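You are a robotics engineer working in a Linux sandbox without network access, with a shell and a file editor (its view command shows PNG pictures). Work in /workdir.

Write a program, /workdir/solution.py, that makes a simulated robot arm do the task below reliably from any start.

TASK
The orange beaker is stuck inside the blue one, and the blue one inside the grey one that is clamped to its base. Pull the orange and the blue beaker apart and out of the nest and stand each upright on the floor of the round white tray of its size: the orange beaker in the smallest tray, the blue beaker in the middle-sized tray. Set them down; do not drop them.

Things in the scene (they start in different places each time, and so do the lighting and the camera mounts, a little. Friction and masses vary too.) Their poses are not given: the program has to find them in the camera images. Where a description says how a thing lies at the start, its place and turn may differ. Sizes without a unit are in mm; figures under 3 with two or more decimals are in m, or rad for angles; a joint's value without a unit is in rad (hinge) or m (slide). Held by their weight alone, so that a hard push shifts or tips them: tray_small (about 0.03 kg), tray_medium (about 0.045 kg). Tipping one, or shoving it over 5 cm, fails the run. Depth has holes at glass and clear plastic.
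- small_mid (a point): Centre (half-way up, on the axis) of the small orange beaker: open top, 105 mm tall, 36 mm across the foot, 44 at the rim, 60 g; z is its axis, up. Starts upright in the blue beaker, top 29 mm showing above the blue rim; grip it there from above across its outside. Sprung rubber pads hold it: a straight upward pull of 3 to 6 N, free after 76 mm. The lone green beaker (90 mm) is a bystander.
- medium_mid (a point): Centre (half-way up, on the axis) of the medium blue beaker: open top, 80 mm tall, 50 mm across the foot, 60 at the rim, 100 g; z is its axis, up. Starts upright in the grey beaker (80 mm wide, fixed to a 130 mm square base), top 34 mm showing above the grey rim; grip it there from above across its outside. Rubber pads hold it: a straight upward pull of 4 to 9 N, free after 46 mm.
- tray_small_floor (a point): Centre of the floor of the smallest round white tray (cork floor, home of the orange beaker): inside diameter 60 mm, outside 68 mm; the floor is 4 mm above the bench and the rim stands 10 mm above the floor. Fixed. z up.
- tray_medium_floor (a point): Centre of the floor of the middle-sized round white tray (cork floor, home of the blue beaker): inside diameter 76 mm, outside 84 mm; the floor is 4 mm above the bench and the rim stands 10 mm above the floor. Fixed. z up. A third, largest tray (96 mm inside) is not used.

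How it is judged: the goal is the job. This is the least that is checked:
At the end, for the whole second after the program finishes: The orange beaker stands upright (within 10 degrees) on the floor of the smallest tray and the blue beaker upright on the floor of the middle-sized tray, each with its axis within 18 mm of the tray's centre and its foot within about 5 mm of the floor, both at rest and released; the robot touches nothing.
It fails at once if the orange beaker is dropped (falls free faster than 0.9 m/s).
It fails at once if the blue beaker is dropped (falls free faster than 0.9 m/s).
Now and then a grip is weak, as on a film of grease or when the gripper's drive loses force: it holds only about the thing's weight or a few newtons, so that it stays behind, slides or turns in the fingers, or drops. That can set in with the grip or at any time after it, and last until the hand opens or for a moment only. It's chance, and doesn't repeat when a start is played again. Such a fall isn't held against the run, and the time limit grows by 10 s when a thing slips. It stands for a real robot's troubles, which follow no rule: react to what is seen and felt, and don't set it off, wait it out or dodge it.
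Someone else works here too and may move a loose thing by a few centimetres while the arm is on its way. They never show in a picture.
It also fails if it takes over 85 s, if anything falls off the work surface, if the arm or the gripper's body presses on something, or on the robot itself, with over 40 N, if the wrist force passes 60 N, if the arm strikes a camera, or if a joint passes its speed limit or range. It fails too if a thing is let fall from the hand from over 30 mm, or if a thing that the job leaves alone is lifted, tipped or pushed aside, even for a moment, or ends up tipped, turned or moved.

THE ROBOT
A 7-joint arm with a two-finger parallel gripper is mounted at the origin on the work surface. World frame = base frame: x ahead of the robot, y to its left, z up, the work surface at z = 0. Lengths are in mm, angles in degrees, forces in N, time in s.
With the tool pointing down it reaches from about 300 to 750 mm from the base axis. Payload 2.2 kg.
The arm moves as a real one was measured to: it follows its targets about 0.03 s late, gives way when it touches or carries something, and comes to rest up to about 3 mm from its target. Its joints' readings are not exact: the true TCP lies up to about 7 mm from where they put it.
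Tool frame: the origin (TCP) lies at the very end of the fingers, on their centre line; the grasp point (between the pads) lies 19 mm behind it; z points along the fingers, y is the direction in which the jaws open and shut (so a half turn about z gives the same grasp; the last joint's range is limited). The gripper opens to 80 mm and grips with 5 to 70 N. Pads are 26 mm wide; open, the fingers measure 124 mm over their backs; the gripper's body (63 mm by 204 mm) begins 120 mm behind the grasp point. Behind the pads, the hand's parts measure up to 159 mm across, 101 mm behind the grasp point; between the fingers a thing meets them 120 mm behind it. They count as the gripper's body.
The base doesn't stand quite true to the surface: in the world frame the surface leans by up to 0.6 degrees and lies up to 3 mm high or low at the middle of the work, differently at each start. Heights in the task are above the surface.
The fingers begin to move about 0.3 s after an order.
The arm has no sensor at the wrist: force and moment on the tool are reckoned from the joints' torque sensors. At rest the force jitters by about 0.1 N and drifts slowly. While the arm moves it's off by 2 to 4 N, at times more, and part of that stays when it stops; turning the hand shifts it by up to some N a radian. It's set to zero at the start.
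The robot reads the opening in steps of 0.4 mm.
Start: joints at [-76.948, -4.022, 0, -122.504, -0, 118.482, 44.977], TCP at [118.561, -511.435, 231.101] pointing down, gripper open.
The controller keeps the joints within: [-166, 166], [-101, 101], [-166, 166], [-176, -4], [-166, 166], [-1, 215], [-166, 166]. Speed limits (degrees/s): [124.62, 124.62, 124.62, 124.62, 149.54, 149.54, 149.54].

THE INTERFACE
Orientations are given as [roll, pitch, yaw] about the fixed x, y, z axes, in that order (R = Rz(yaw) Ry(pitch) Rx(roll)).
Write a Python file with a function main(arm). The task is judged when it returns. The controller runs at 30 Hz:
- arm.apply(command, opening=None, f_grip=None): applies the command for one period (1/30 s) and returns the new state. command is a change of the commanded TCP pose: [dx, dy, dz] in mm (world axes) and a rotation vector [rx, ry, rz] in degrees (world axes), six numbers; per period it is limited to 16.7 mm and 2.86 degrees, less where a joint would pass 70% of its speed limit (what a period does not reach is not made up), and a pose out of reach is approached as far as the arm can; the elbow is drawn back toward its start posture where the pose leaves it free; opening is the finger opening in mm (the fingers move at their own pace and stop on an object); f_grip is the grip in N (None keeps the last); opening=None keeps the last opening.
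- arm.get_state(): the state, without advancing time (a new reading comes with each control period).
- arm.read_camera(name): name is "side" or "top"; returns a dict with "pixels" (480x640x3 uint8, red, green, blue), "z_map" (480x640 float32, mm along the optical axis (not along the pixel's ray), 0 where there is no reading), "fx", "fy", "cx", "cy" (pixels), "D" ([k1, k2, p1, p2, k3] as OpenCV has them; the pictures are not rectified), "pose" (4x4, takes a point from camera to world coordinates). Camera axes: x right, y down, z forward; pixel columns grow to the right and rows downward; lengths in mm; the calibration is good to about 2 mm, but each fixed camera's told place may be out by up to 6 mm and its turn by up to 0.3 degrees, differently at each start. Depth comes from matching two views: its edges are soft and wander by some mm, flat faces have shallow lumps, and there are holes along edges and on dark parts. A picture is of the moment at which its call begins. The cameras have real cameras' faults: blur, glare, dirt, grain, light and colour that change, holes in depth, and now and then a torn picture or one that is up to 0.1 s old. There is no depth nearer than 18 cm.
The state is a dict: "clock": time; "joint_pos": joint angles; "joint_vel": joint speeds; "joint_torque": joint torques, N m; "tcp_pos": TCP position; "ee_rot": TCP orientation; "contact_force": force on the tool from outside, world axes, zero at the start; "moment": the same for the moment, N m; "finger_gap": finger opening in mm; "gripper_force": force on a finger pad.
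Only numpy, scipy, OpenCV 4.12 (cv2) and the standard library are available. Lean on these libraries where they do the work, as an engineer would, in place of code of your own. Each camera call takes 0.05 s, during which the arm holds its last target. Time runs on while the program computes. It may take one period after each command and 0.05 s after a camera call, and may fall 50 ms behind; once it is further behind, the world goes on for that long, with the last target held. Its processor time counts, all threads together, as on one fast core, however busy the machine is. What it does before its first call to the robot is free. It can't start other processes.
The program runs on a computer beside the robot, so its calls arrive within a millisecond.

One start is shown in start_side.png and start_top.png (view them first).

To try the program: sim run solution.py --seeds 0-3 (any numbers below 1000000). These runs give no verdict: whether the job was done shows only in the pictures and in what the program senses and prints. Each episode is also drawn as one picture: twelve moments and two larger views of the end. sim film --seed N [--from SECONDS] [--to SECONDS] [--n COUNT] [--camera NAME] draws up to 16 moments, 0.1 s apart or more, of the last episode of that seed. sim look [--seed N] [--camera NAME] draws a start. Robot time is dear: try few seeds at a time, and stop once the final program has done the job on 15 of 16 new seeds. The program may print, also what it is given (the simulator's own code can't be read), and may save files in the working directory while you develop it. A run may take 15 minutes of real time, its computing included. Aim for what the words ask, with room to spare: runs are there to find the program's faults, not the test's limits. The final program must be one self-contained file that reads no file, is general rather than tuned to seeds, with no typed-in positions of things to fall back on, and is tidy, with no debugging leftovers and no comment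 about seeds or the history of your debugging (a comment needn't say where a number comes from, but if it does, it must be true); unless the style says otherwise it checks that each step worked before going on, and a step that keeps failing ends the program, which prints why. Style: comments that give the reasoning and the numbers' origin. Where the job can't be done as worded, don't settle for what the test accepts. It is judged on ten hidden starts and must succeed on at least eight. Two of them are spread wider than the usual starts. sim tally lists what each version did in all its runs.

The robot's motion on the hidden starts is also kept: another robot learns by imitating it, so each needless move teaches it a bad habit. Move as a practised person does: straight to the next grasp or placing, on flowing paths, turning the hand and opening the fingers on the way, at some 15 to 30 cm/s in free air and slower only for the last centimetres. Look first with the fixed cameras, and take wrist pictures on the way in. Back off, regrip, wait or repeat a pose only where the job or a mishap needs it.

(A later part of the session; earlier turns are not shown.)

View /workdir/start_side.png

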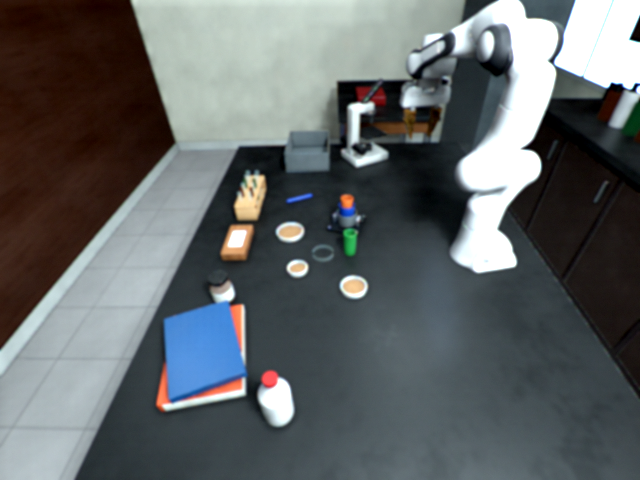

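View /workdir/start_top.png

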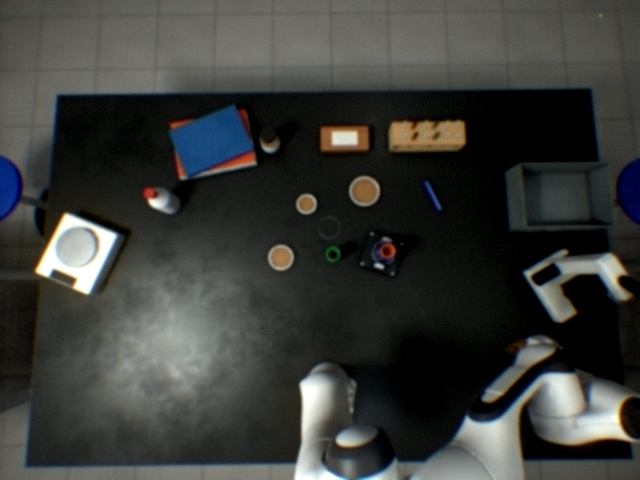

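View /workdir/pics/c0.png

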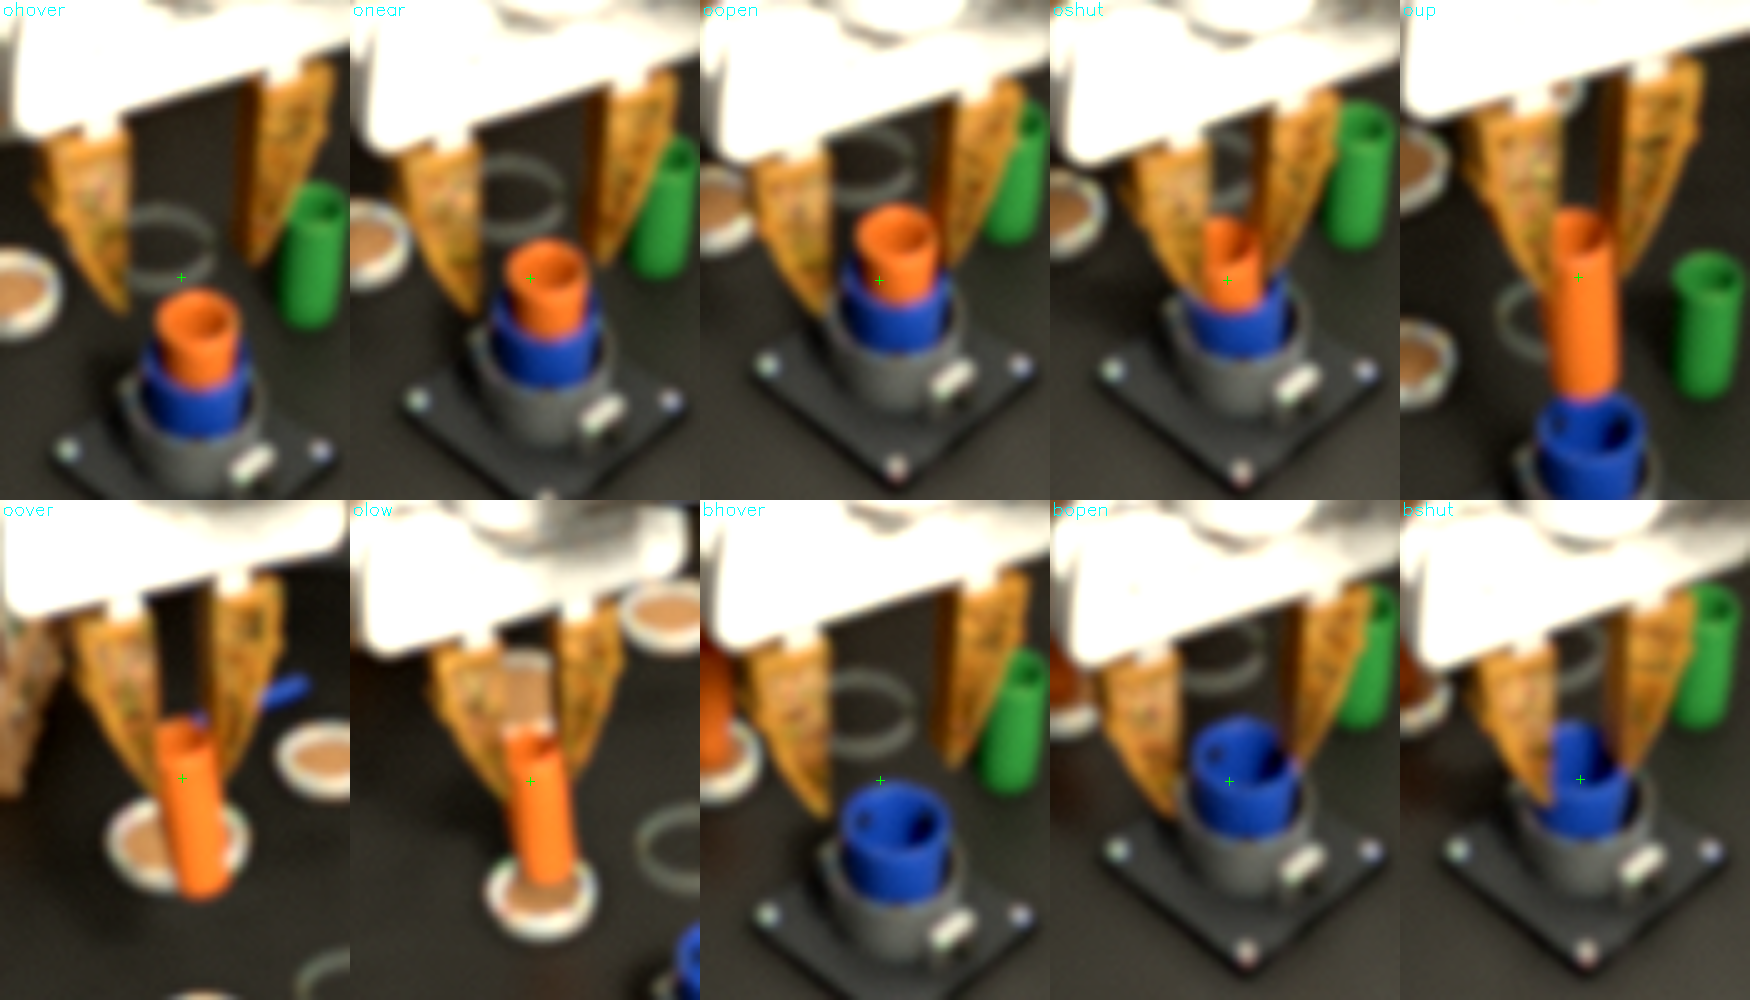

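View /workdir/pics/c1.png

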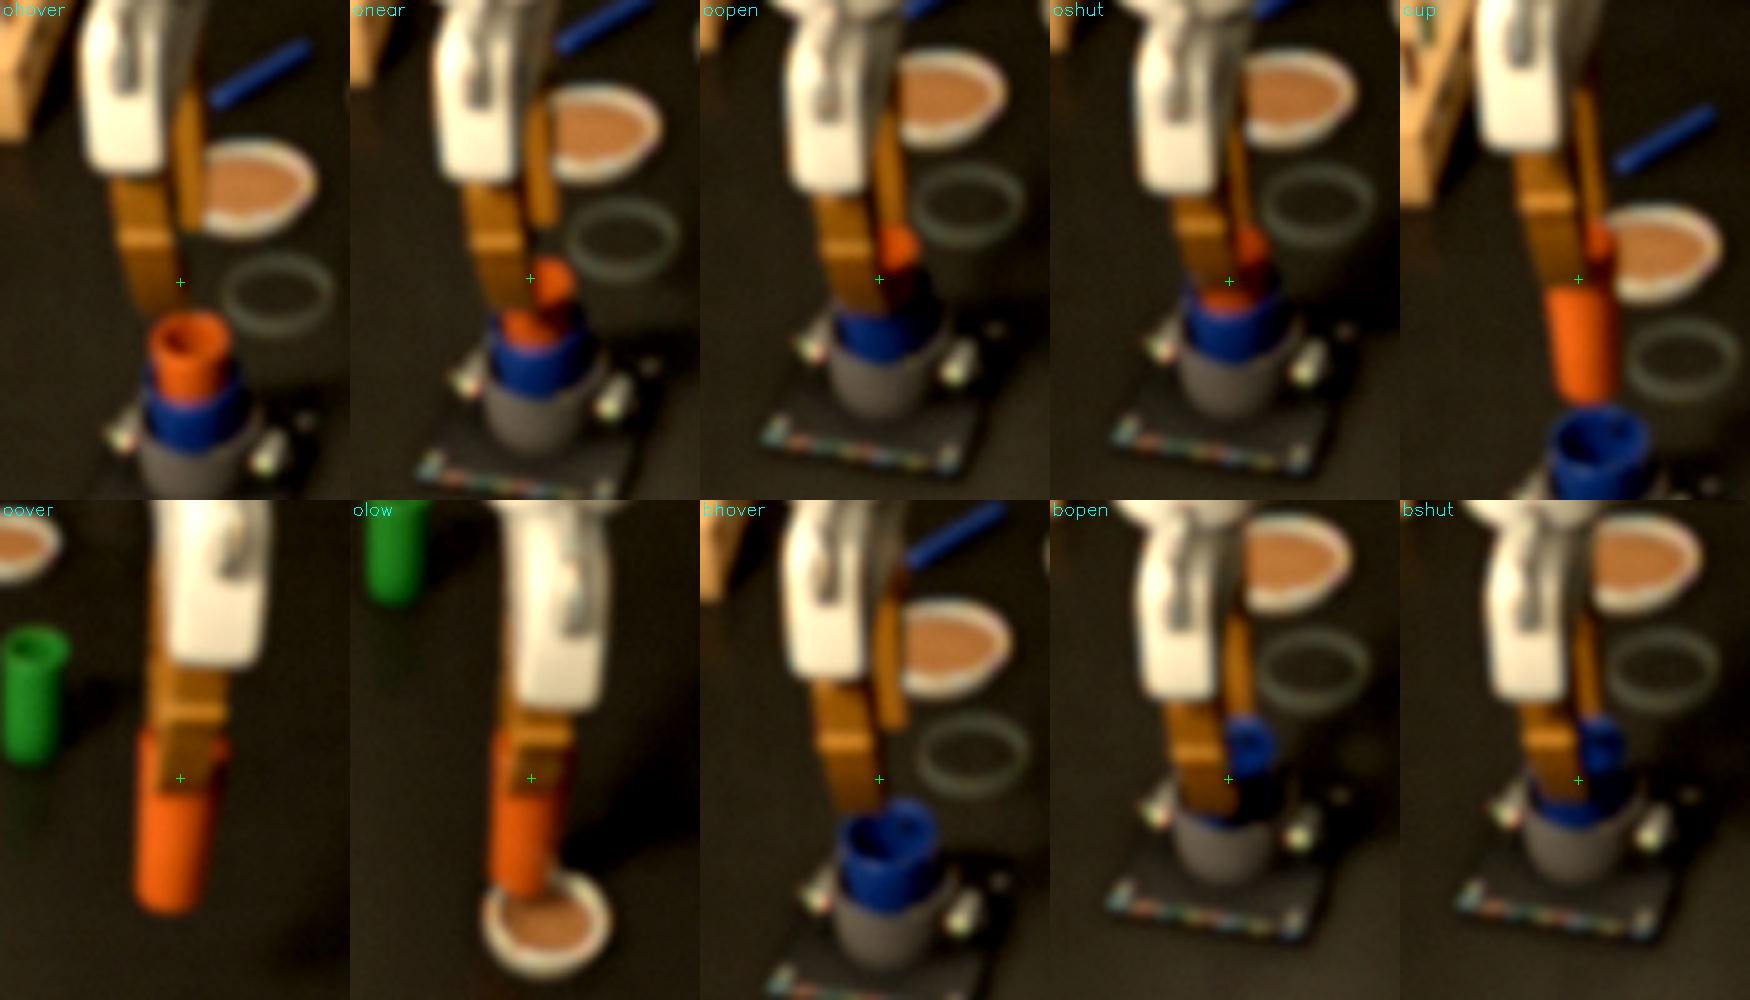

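```bash
cd /workdir; cat > dev/crop2.py <<'E'
import pickle,sys,numpy as np,cv2
sys.path.insert(0,'dev');from crop import *
from scipy.spatial.transform import Rotation as Rot
rows=[]
for k in (0,1):
    log,pics=pickle.load(open(f'data/x{k}.pkl','rb'));o=[]
    for n,s,c,t in pics:
        if n not in('ohover','oover'):continue
        u,v=proj(c,s['tcp_pos'])[0];u0,v0=int(u)-45,int(v)-95
        cr=lambda a:cv2.resize(a[v0:v0+130,u0:u0+90],None,fx=4,fy=4,interpolation=cv2.INTER_NEAREST)
        y=cloud(c)[...,1]-s['tcp_pos'][1]
        zi=cv2.applyColorMap(np.clip((y+90)*255/180,0,255).astype(np.uint8),cv2.COLORMAP_TURBO); zi[c['z_map']==0]=0
        o+=[cr(c['pixels'][...,::-1]),cr(zi)]
    rows.append(np.hstack(o))
cv2.imwrite('pics/a.png',np.vstack(rows))
# tool-frame scatter
ims=[]
for k in (0,1):
  log,pics=pickle.load(open(f'data/x{k}.pkl','rb'))
  for cam in (2,3):
    im=np.zeros((760,760,3),np.uint8)
    for p in pics:
        if p[0] not in('start','ohover','bhover','odone'):continue
        s=p[1];c=p[cam];R=Rot.from_euler('xyz',s['ee_rot'],degrees=True).as_matrix()
        q=((cloud(c)-s['tcp_pos'])@R)[c['z_map']>0];col=c['pixels'][c['z_map']>0]
        m=(abs(q[:,0])<70)&(abs(q[:,1])<115)&(q[:,2]<10)&(q[:,2]>-370)
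        for a,cc in zip(q[m],col[m]):
            cv2.circle(im,(int(240+2*a[1]),int(745+2*a[2])),1,[int(x) for x in cc[::-1]],-1)
            cv2.circle(im,(int(620+2*a[0]),int(745+2*a[2])),1,[int(x) for x in cc[::-1]],-1)
    cv2.line(im,(240,0),(240,760),(0,255,0));cv2.line(im,(620,0),(620,760),(0,255,0));cv2.line(im,(0,745),(760,745),(0,255,0))
    ims.append(im)
cv2.imwrite('pics/b.png',np.vstack([np.hstack(ims[:2]),np.hstack(ims[2:])]))
log,pics=pickle.load(open(f'data/x0.pkl','rb'))
cv2.imwrite('pics/c.png',np.vstack([np.hstack([pics[i][3]['pixels'][...,::-1] for i in r]) for r in ((1,6),(7,9))]))
E
python3 dev/crop2.py
```

View /workdir/pics/a.png

View /workdir/pics/b.png

View /workdir/pics/c.png

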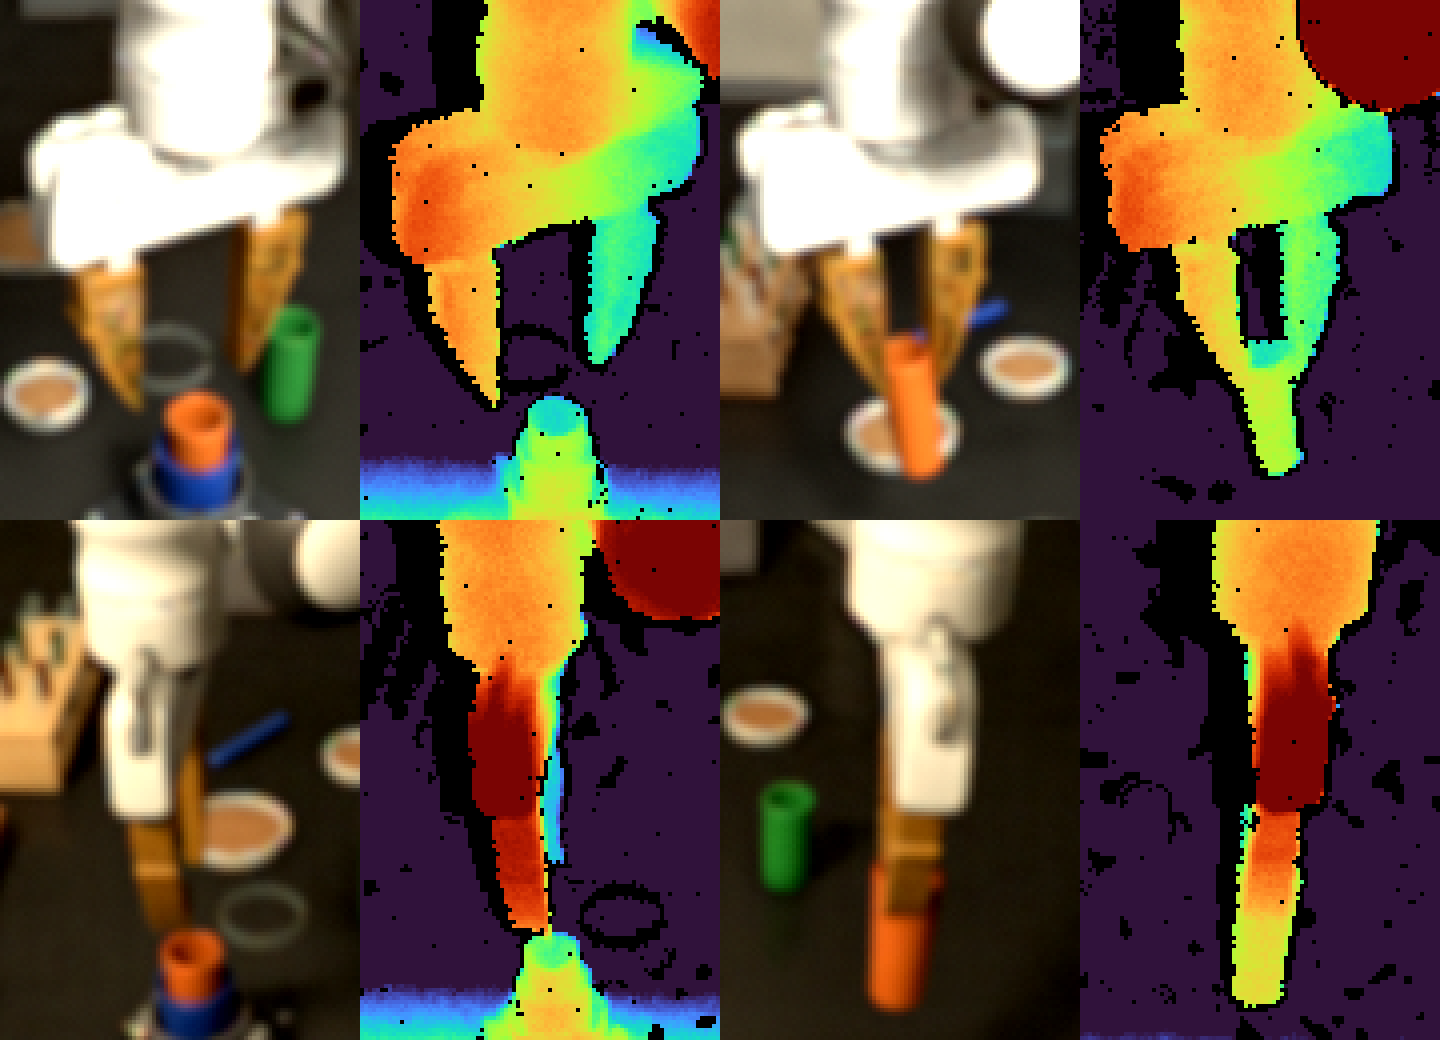

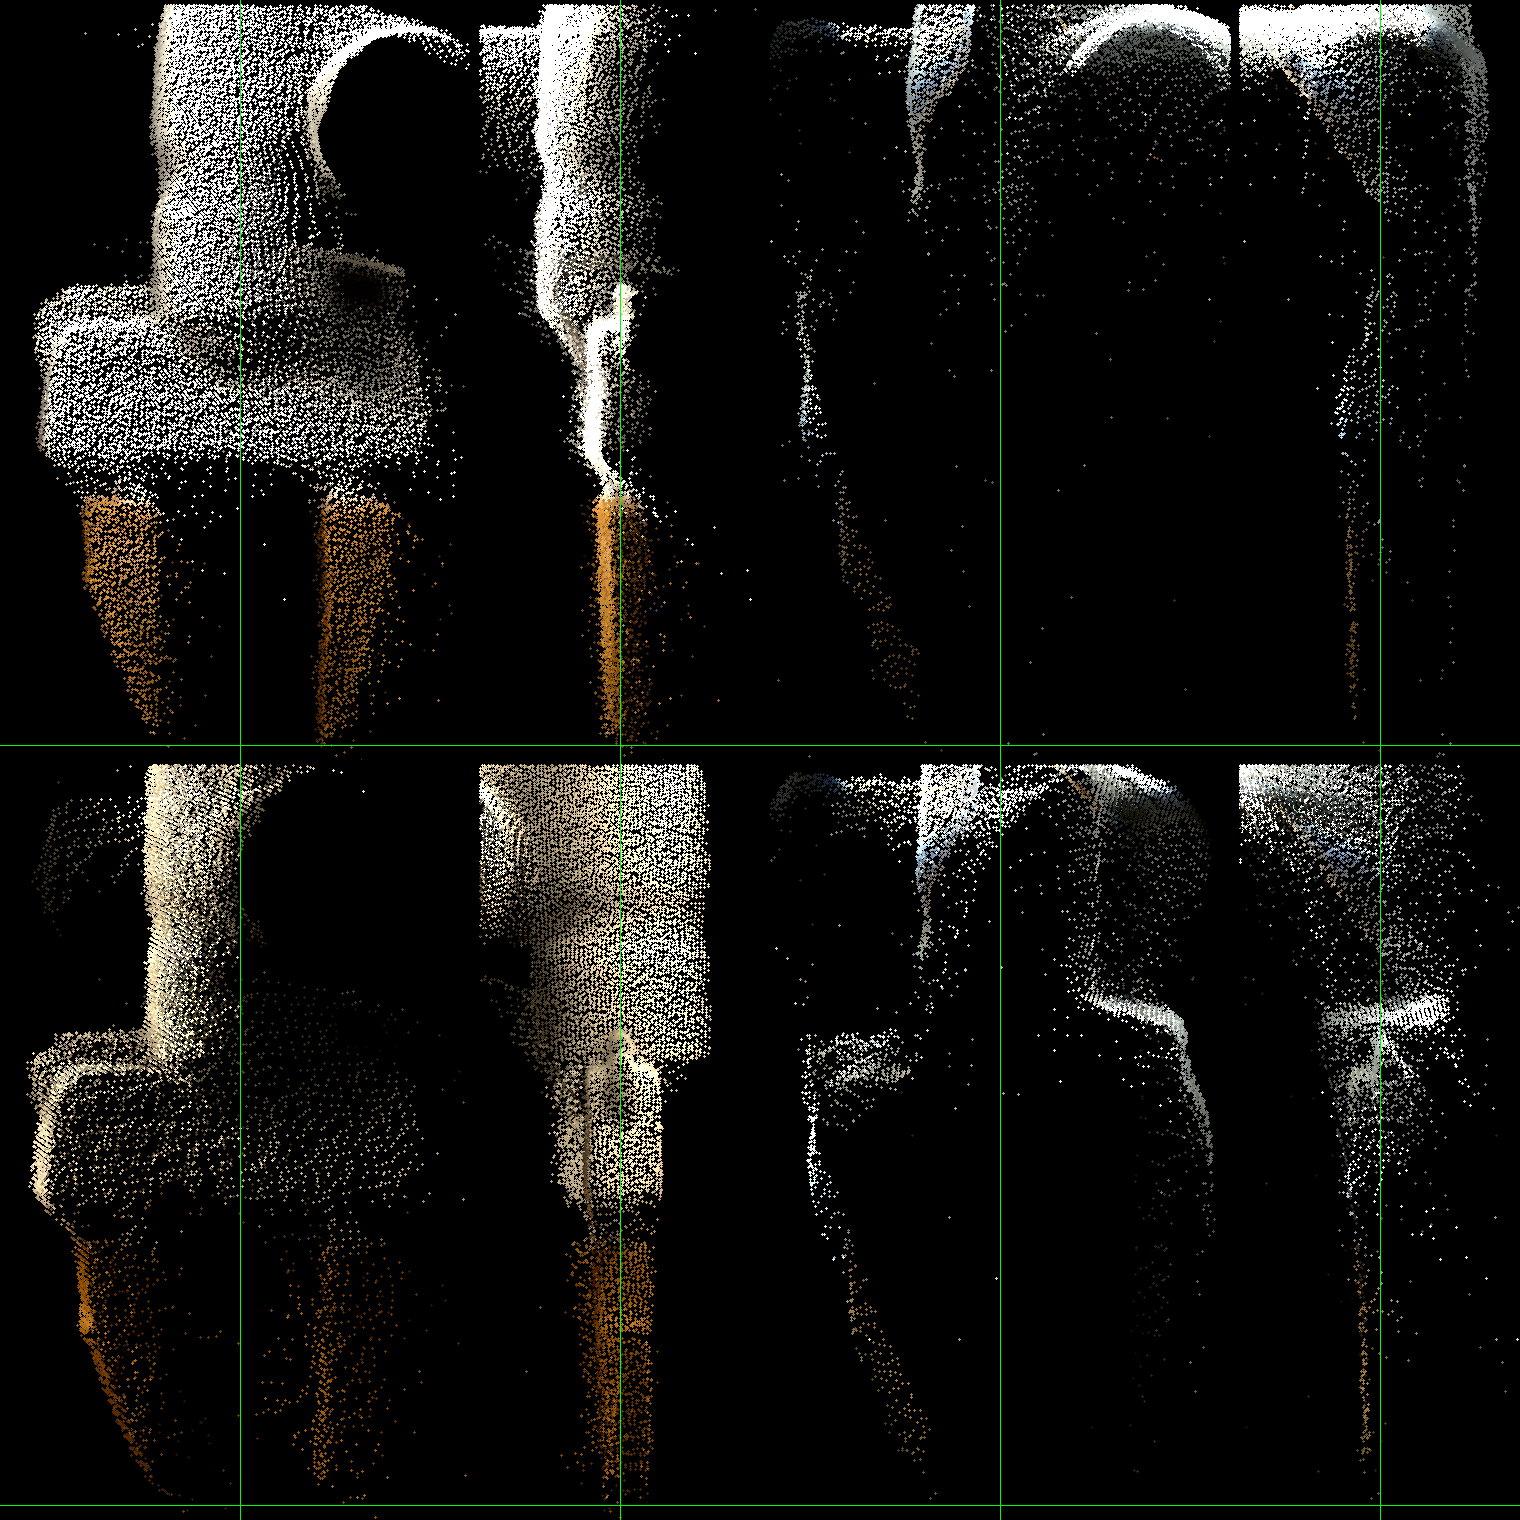

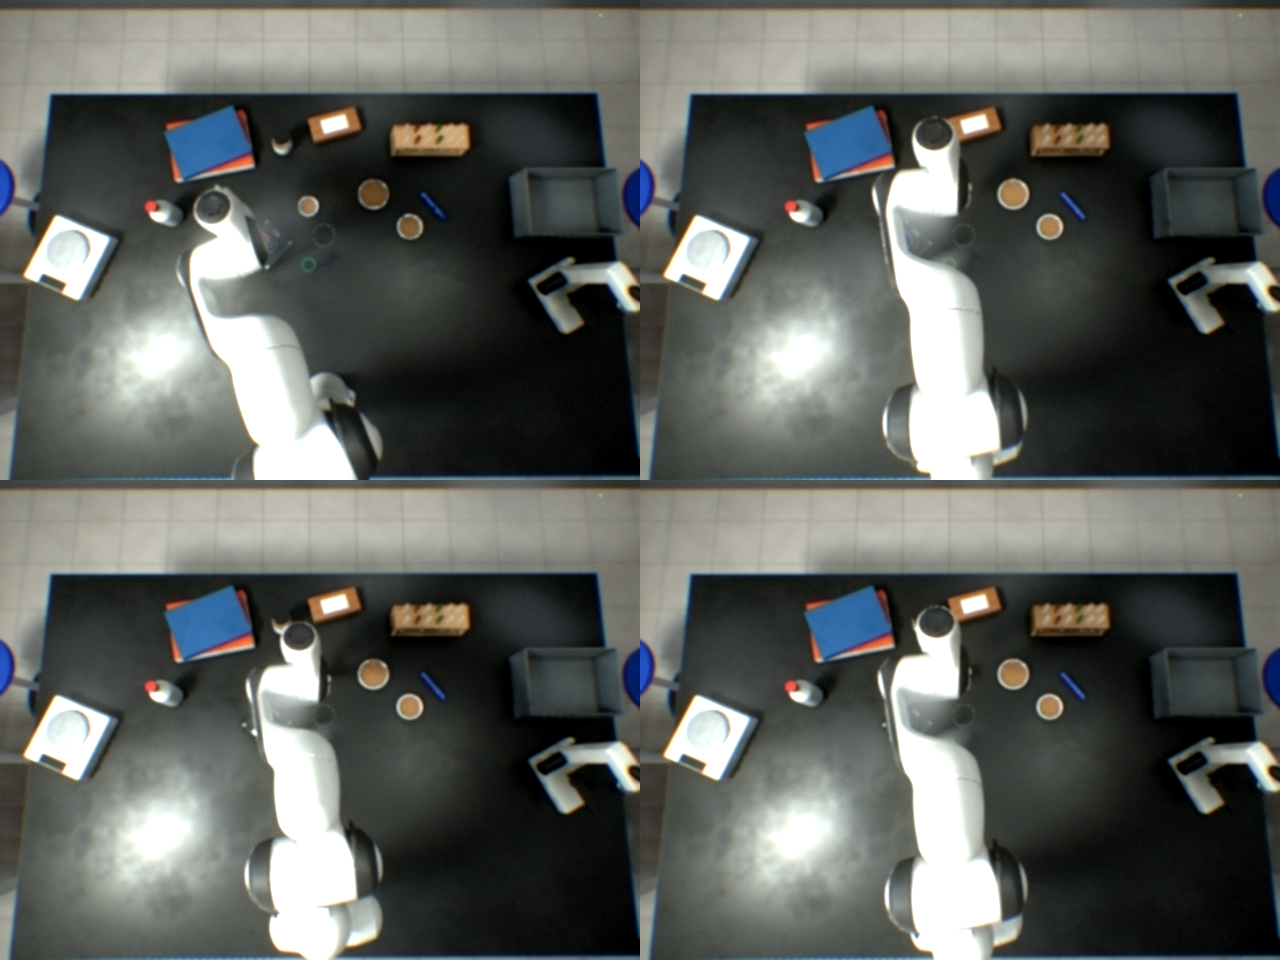

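```bash
cd /workdir; cat > dev/percep.py <<'E'
from collections import namedtuple

import cv2
import numpy as np
from scipy.spatial import ConvexHull
from scipy.spatial.transform import Rotation

UP = np.array([0.0, 0.0, 1.0])
Fit = namedtuple("Fit", "pos rot support")
def unit(v): return v / np.linalg.norm(v, axis=-1, keepdims=True)
def turn(v): return Rotation.from_rotvec(v).as_matrix()

class View:
    _rays = {}
    def __init__(self, name, shot, shift=0.0):
        self.pixels, self.depth = shot["pixels"], shot["z_map"]
        self.rot, self.origin = shot["pose"][:3, :3], shot["pose"][:3, 3] + shift
        self.K = np.array([[shot["fx"], 0, shot["cx"]], [0, shot["fy"], shot["cy"]], [0, 0, 1]])
        self.D = np.asarray(shot["D"], float)
        if name not in self._rays:
            grid = np.mgrid[:480, :640][::-1].transpose(1, 2, 0).astype(np.float32)
            flat = cv2.undistortPoints(grid.reshape(-1, 1, 2), self.K, self.D).reshape(480, 640, 2)
            self._rays[name] = np.dstack([flat, np.ones((480, 640), np.float32)])
        self.rays = self._rays[name]

    def project(self, points):
        local = (points - self.origin) @ self.rot
        uv = cv2.projectPoints(local, np.zeros(3), np.zeros(3), self.K, self.D)[0]
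        return np.c_[uv.reshape(-1, 2), local[:, 2]]

    def cloud(self):
        return cv2.transform(self.rays * self.depth[..., None], np.c_[self.rot, self.origin])

    def tint(self, weights):
        return cv2.transform(self.pixels.astype(np.float32), np.float32([weights]))

def sample(image, uv, how=cv2.INTER_LINEAR):
    return cv2.remap(image, uv.astype(np.float32), None, how, borderMode=cv2.BORDER_REPLICATE)

class Solid:
    def __init__(self, corners, shows=(-np.inf, np.inf)):
        self.corners, self.shows = corners, shows
        self.faces = ConvexHull(corners).equations
    def showing(self, p): return (p[:, 2] >= self.shows[0]) & (p[:, 2] <= self.shows[1])

    def outline(self, view, pos, rot):
        uv = view.project(self.corners @ rot.T + pos)[:, :2]
        ring = cv2.convexHull(uv.astype(np.float32), returnPoints=False).ravel()
        ring = np.r_[ring, ring[0]]
        sides = np.diff(uv[ring], axis=0)
        run = np.r_[0, np.cumsum(np.linalg.norm(sides, axis=1))]
        at = np.arange(0.5, run[-1], 1.5)
        points = np.column_stack([np.interp(at, run, c) for c in self.corners[ring].T])
        normals = unit(sides[np.searchsorted(run, at) - 1]) @ [[0, -1], [1, 0]]
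        keep = points[:, 2] >= self.shows[0]
        return points[keep], normals[keep]

    def surface(self, view, pos, rot):
        uv = view.project(self.corners @ rot.T + pos)[:, :2]
        mask = np.zeros(view.depth.shape, np.uint8)
        hull = cv2.convexHull(np.round(uv).astype(np.int32))
        cv2.fillConvexPoly(mask, hull, 1)
        cv2.polylines(mask, [hull], True, 0, 3)
        found = cv2.findNonZero(mask)
        if found is None: return np.empty((0,3)), np.empty(0)
        u, v = found.reshape(-1, 2).T
        eye, rays = (view.origin - pos) @ rot, view.rays[v, u] @ view.rot.T @ rot
        front = self.faces[self.faces @ np.r_[eye, 1] > 0]
        reach = (front @ np.r_[eye, 1] / np.maximum(-rays @ front[:, :3].T, 1e-6)).max(axis=1)
        points = eye + rays * reach[:, None]
        keep = self.showing(points) & (view.depth[v, u] > 0)
        return points[keep], view.depth[v, u][keep]

def cone(foot, rim, height, shows=(-np.inf, np.inf)):
    a = np.linspace(0, 2 * np.pi, 32, endpoint=False)
    return Solid(np.vstack([np.c_[r * np.cos(a), r * np.sin(a), np.full(32, z)]
                            for r, z in ((foot / 2, 0), (rim / 2, height))]), shows)

PROFILE=((0, 0), (3, 0), (39, -82), (39, -122), (0, -122))
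def fingers(gap):
    return [Solid(np.array([(x, side * (gap / 2 + y), z) for x in (-13, 13) for y, z in PROFILE], float))
            for side in (-1, 1)]

def slide(view, image, solids, pos, rot, reach):
    points, normals = map(np.vstack, zip(*(s.outline(view, pos, rot) for s in solids)))
    uvz = view.project(points @ rot.T + pos)
    depth = uvz[:, 2].mean()
    n = int(reach * view.K[0, 0] / depth) + 1
    shifts = np.mgrid[-n:n + 1, -n:n + 1].reshape(2, -1).T
    at = uvz[None, :, :2] + shifts[:, None]
    fall = sample(image, at - normals) - sample(image, at + normals)
    best = shifts[np.tanh(fall / 40).sum(axis=1).argmax()]
    return view.rot[:, :2] @ best * depth / view.K[0, 0]

DBG={}
def fit(views, tint, solids, pos, rot, slack, tilt=0.0, reach=0, use_depth=True):
    images = [v.tint(tint) for v in views]
    start, pos = np.array(pos, float), np.array(pos, float)
    prior = 1 / np.maximum(np.r_[slack, np.radians([tilt, tilt, tilt]), 0.5], 1e-4)
    if reach:
        move = slide(views[0], images[0], solids, pos, rot, reach)
        sight = pos - views[0].origin
        if slack[2] == 0: move -= sight * move[2] / sight[2]
        pos += move
    spin, bloom = np.zeros(3), 0.0
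    for span in (3.5, 2.5, 2, 2):
        now = turn(spin) @ rot
        rows, errors, support = [np.diag(prior)], [prior * np.r_[start - pos, -spin, -bloom]], []
        for view, image in zip(views, images):
            def motion(points):
                arms = points @ now.T
                uvz = view.project(arms + pos)
                by_pos = np.stack([view.project(arms + pos + e) - uvz for e in np.eye(3)], axis=2)
                return uvz, np.concatenate([by_pos, np.cross(arms[:, None], by_pos)], axis=2)
            points, normals = map(np.vstack, zip(*(s.outline(view, pos, now) for s in solids)))
            uvz, jac = motion(points)
            steps = np.arange(-span, span + 0.1, 0.25)
            at = uvz[:, None, :2] + steps[:, None] * normals[:, None]
            fall = sample(image, at - normals[:, None]) - sample(image, at + normals[:, None])
            peak, strength = fall.argmax(axis=1), fall.max(axis=1)
            inside = sample(view.depth, (uvz[:, :2] - 1.5 * normals)[None], cv2.INTER_NEAREST)[0]
            hidden = (inside > 0) & (inside < uvz[:, 2] - 45)
            good = (peak > 0) & (peak < len(steps) - 1) & ~hidden
            good &= strength > max(10, 0.25 * np.percentile(strength, 80))
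            error = steps[peak] - bloom
            weight = good / 0.7 / np.sqrt(1 + (error / (0.3*span)) ** 2)
            rows.append(weight[:, None] * np.c_[np.einsum("ni,nij->nj", normals, jac[:, :2]), np.ones(len(error))])
            errors.append(weight * error)
            support.append(np.mean(good & (abs(error) < 1)))
            DBG[id(view)]=(uvz[:,:2],uvz[:,:2]+steps[peak][:,None]*normals,good,bloom)
            if use_depth:
                points, seen = map(np.concatenate, zip(*(s.surface(view, pos, now) for s in solids)))
                if len(seen) > 10:
                    uvz, jac = motion(points)
                    error = seen - uvz[:, 2]
                    weight = (abs(error) < 30) / 10 / (1 + ((error - np.median(error)) / 6) ** 2)
                    rows.append(weight[:, None] * np.c_[jac[:, 2], np.zeros(len(error))])
                    errors.append(weight * error)
        step = np.linalg.lstsq(np.vstack(rows), np.concatenate(errors), rcond=None)[0]
        pos, spin, bloom = pos + step[:3], spin + step[3:6], bloom + step[6]
    return Fit(pos, turn(spin) @ rot, max(support))

def bench_plane(view):
    p = view.cloud()[::3, ::3].reshape(-1, 3)
    p = p[(p[:, 0] > 250) & (p[:, 0] < 750) & (abs(p[:, 1]) < 450) & (abs(p[:, 2]) < 30)]
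    A, keep = np.c_[p[:, :2], np.ones(len(p))], slice(None)
    for band in (12, 8, 6, 6):
        w = np.linalg.lstsq(A[keep], p[keep, 2], rcond=None)[0]
        keep = abs(A @ w - p[:, 2]) < band
    return w
E
cat > dev/t1.py <<'E'
import sys,pickle,glob,time;sys.path.insert(0,'dev')
from percep import *
from pc import simple
np.set_printoptions(precision=1,suppress=True,linewidth=200)
cv2.setNumThreads(1)
tiles=[]
def draw(v,n=''):
    a,b,g,bl=DBG[id(v)];u0,v0=(a.mean(0)-30).astype(int)
    im=cv2.resize(v.pixels[v0:v0+60,u0:u0+60,::-1],None,fx=5,fy=5,interpolation=cv2.INTER_CUBIC)
    for p,q,k in zip(a,b,g):
        cv2.circle(im,tuple(((p-[u0,v0]+.5)*5).astype(int).tolist()),1,(255,255,0),-1)
        if k: cv2.circle(im,tuple(((q-[u0,v0]+.5)*5).astype(int).tolist()),1,(255,0,255),-1)
    cv2.putText(im,n+' %.2f'%bl,(2,12),0,.45,(0,255,255));tiles.append(im)
def sheet(f,n=6):
    while len(tiles)%n: tiles.append(tiles[0]*0)
    cv2.imwrite(f,np.vstack([np.hstack(tiles[i:i+n]) for i in range(0,len(tiles),n)]));tiles.clear()
I=np.eye(3)
if __name__=='__main__':
  for f in sorted(glob.glob('data/g_*')):
    s,fr=pickle.load(open(f,'rb'))
    _,_,tr,p,_=simple(fr['top'][0])
    for k in range(2):
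      V={n:View(n,fr[n][k]) for n in fr};W={n:bench_plane(V[n]) for n in V};d=[]
      for (xy,_),D in zip(tr,(68,84,104)):
        r={}
        for n in V:
            t=time.process_time()
            r[n]=fit([V[n]],(.4,.4,.2),[cone(D,D,14)],np.r_[xy,W[n]@np.r_[xy,1]],I,(50,50,0),reach=50,use_depth=False)
            t=time.process_time()-t
            if k==0 and n=='side':draw(V[n])
        d.append(r['side'].pos-r['top'].pos);print(D,r['top'].pos,d[-1],'%.2f %.2f %.3f'%(r['top'].support,r['side'].support,t))
      sh=np.mean(d,0);V['top']=View('top',fr['top'][k],sh)
      xy=np.median(p[:,:2],0)+sh[:2];b=W['side']@np.r_[xy,1]
      m=[cone(36,44,105,(80,103))]
      for vs,sl,dp in ((['top'],(20,20,0),0),(['side'],(20,20,0),0),(['side'],(20,20,20),1),(['top','side'],(20,20,20),0)):
        r=fit([V[n] for n in vs],(1,-1,0),m,np.r_[xy,b+15],I,sl,reach=25,use_depth=dp);print('   ',vs,dp,r.pos-[0,0,b],'%.2f'%r.support)
      if k==0:draw(V['top']);draw(V['side'])
      R=Rotation.from_euler('xyz',s['ee_rot'],degrees=True).as_matrix()
      r=fit([V['side']],(1,0,-1),fingers(80),s['tcp_pos'],R,(15,15,15),reach=20);print('    hand',r.pos-s['tcp_pos'],r.support)
      if k==0:draw(V['side'])
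  sheet('pics/a.png')
  for k in (0,1):
    log,pics=pickle.load(open(f'data/x{k}.pkl','rb'))
    for n,s,c,t in pics:
        v=View('side',c);R=Rotation.from_euler('xyz',s['ee_rot'],degrees=True).as_matrix()
        t=time.process_time();r=fit([v],(1,0,-1),fingers(s['finger_gap']),s['tcp_pos'],R,(15,15,15),reach=20);print(n,r.pos-s['tcp_pos'],'%.2f %.3f'%(r.support,time.process_time()-t))
        if k==0:draw(v,n)
        if n in('oup','oover','olow'):
            b=fit([v],(1,-1,0),[cone(36,44,105,(-1,103))],r.pos-[0,0,85],I,(15,15,15),tilt=10,reach=20);print('      held',b.pos-r.pos,np.degrees(b.rot[:2,2]),b.support);draw(v,n)
  sheet('pics/b.png')
E
OMP_NUM_THREADS=1 python3 dev/t1.py
```

View /workdir/pics/a.png

View /workdir/pics/b.png

```text
68 [391.5 247.1  -2.6] [-0.1  0.9  3. ] 1.00 1.00 0.006
84 [ 494.  -308.7   -1. ] [-0.6  4.4  3.9] 1.00 1.00 0.005
104 [ 619.6 -167.9    0.1] [-1.4  3.1  3.8] 1.00 1.00 0.005
    ['top'] 0 [615.8 149.2  15. ] 1.00
    ['side'] 0 [616.4 146.6  15. ] 1.00
    ['side'] 1 [615.8 151.5  19.6] 1.00
    ['top', 'side'] 0 [615.4 148.6  17.5] 1.00
    hand [-6.7  0.1  4. ] 0.91
68 [391.6 247.1  -2.4] [-0.2  0.9  2.8] 1.00 0.98 0.007
84 [ 493.9 -308.7   -0.9] [-0.6  4.9  3.9] 1.00 1.00 0.005
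104 [ 619.6 -167.8    0.3] [-1.5  3.3  3.7] 1.00 0.98 0.005
    ['top'] 0 [616.7 149.5  15. ] 1.00
    ['side'] 0 [616.6 146.9  15. ] 1.00
    ['side'] 1 [615.6 152.5  20.1] 1.00
    ['top', 'side'] 0 [615.8 148.5  17.5] 1.00
    hand [-6.5 -0.4  3.8] 0.9
68 [630.3  59.6   6.5] [-7.3 -4.1 -9. ] 1.00 1.00 0.005
84 [ 555.8 -289.1    3.9] [-6.  -2.8 -8.6] 1.00 1.00 0.004
104 [ 671.8 -166.8    4.9] [-6.8 -2.6 -9.2] 1.00 1.00 0.005
    ['top'] 0 [492.8 196.4  15. ] 1.00
    ['side'] 0 [493.5 189.7  15. ] 1.00
    ['side'] 1 [493.6 195.4  20.6] 1.00
    ['top', 'side'] 0 [492.8 195.5  20.6] 1.00
    hand [-6.5 -7.6 -2.3] 0.6568627450980392
68 [630.4  59.7   6.4] [-7.3 -4.1 -8.9] 1.00 1.00 0.005
84 [ 556.  -289.1    4.1] [-6.3 -3.1 -8.8] 1.00 1.00 0.004
104 [ 671.8 -166.8    4.9] [-6.7 -2.6 -9.2] 1.00 1.00 0.004
    ['top'] 0 [493.2 196.5  15. ] 1.00
    ['side'] 0 [493.5 190.1  15. ] 1.00
    ['side'] 1 [493.6 194.1  19.5] 1.00
    ['top', 'side'] 0 [493.2 195.6  20.9] 1.00
    hand [-5.6 -6.4 -0.8] 0.6470588235294118
68 [ 499.8 -172.5   -2.5] [ 2.2  4.6 -2.2] 1.00 1.00 0.004
84 [ 597.8 -257.4   -2.7] [ 1.5  5.  -2.2] 1.00 1.00 0.004
104 [436.  214.1   0.2] [ 1.8  1.4 -1.6] 1.00 1.00 0.006
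    ['top'] 0 [696.4  93.4  15. ] 0.95
    ['side'] 0 [692.8  87.7  15. ] 1.00
    ['side'] 1 [691.6  92.8  20.2] 1.00
    ['top', 'side'] 0 [692.1  93.2  20.2] 1.00
    hand [ 4.3  1.3 -8.1] 0.8
68 [ 499.5 -172.7   -2.4] [ 2.6  4.6 -2.2] 1.00 1.00 0.005
84 [ 597.9 -257.4   -2.5] [ 1.4  5.2 -2.1] 1.00 1.00 0.005
104 [435.9 214.1   0.3] [ 1.8  1.4 -1.9] 1.00 1.00 0.006
    ['top'] 0 [696.1  93.8  15. ] 1.00
    ['side'] 0 [692.9  87.5  15. ] 1.00
    ['side'] 1 [692.   91.9  19.1] 1.00
    ['top', 'side'] 0 [692.2  93.1  20.1] 1.00
    hand [ 3.7 -0.3 -8.1] 0.82
68 [ 524.4 -320.1   -4. ] [  1.1 -18.9  -0.8] 1.00 1.00 0.005
84 [546.8 374.8  -0.9] [  3.  -17.9  -5.2] 1.00 0.97 0.007
104 [672.  190.4  -2.9] [  3.2 -17.3  -3.9] 1.00 0.98 0.006
    ['top'] 0 [711.8 -79.3  15. ] 1.00
    ['side'] 0 [710.3 -78.3  15. ] 1.00
    ['side'] 1 [709.2 -73.6  18.2] 1.00
    ['top', 'side'] 0 [710.5 -78.8  15.3] 1.00
    hand [-12.8 -12.6  -6.3] 0.82
68 [ 524.5 -320.2   -4.1] [  1.1 -19.7  -1.1] 1.00 1.00 0.005
84 [547.  374.9  -1.1] [  2.9 -18.3  -5.3] 1.00 0.98 0.006
104 [672.2 190.6  -3.2] [  3.  -18.1  -4.2] 1.00 0.98 0.005
    ['top'] 0 [712.3 -79.4  15. ] 1.00
    ['side'] 0 [710.3 -78.6  15. ] 1.00
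    ['side'] 1 [708.8 -71.8  20. ] 1.00
    ['top', 'side'] 0 [710.6 -79.   15.5] 1.00
    hand [-13.  -13.   -6.9] 0.78
start [-5.7 -5.9 -1.5] 0.64 0.017
ohover [ 0.3 -6.6 -8.6] 0.77 0.013
onear [-0.1 -6.2 -9.2] 0.69 0.012
oopen [-0.3 -6.  -9.6] 0.60 0.011
oshut [-0.3 -4.7 -8.7] 0.60 0.012
oup [ 0.2 -6.9 -5.8] 0.68 0.013
      held [ -5.5  -5.9 -81.6] [1.8 0.6] 0.625
oover [ -2.1  -8.6 -12.7] 0.49 0.011
      held [ -5.9  -3.5 -76.1] [ 3.5 -1.4] 0.864406779661017
olow [ -1.3  -7.3 -17.3] 0.53 0.010
      held [ -4.5  -8.9 -73.6] [2.  3.4] 0.8269230769230769
oset [ -1.5  -5.4 -14.9] 0.47 0.013
odone [-2.3 -7.8 -5.8] 0.61 0.012
bhover [-0.2 -5.9 -8.2] 0.66 0.012
bnear [-0.6 -5.9 -8.8] 0.63 0.012
bopen [ 0.  -5.  -9.2] 0.64 0.012
bshut [-0.  -4.3 -8.2] 0.75 0.011
bup [ 0.4 -5.6 -5.7] 0.85 0.012
start [-6.5  0.3  4.3] 0.89 0.010
ohover [  5.2   4.5 -18. ] 0.30 0.011
onear [ -7.9 -20.3 -29.8] 0.30 0.010
oopen [ -8.8 -15.8 -23. ] 0.23 0.011
oshut [-16.7   9.4   7. ] 0.30 0.011
oup [ 1.9 21.5 -9.8] 0.24 0.013
      held [ -1.9 -21.9 -71.3] [ 0.7 -2.4] 0.746031746031746
oover [3.9 0.6 5. ] 0.26 0.012
      held [ -3.5  -0.1 -84.5] [-0.2 -0.1] 0.8181818181818182
olow [ 5.   4.3 -2.4] 0.24 0.012
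      held [ -4.3  -4.5 -76.2] [-0.5  0.4] 0.7288135593220338
oset [ 5.5  6.2 -7.6] 0.34 0.014
odone [  5.1  11.  -11.8] 0.45 0.011
bhover [4.1 0.7 7. ] 0.44 0.011
bnear [ 2.2  4.4 12.3] 0.37 0.010
bopen [  4.    6.8 -19.5] 0.26 0.011
bshut [  3.   14.8 -20.9] 0.28 0.010
bup [ 1.6  6.  15. ] 0.40 0.011
```

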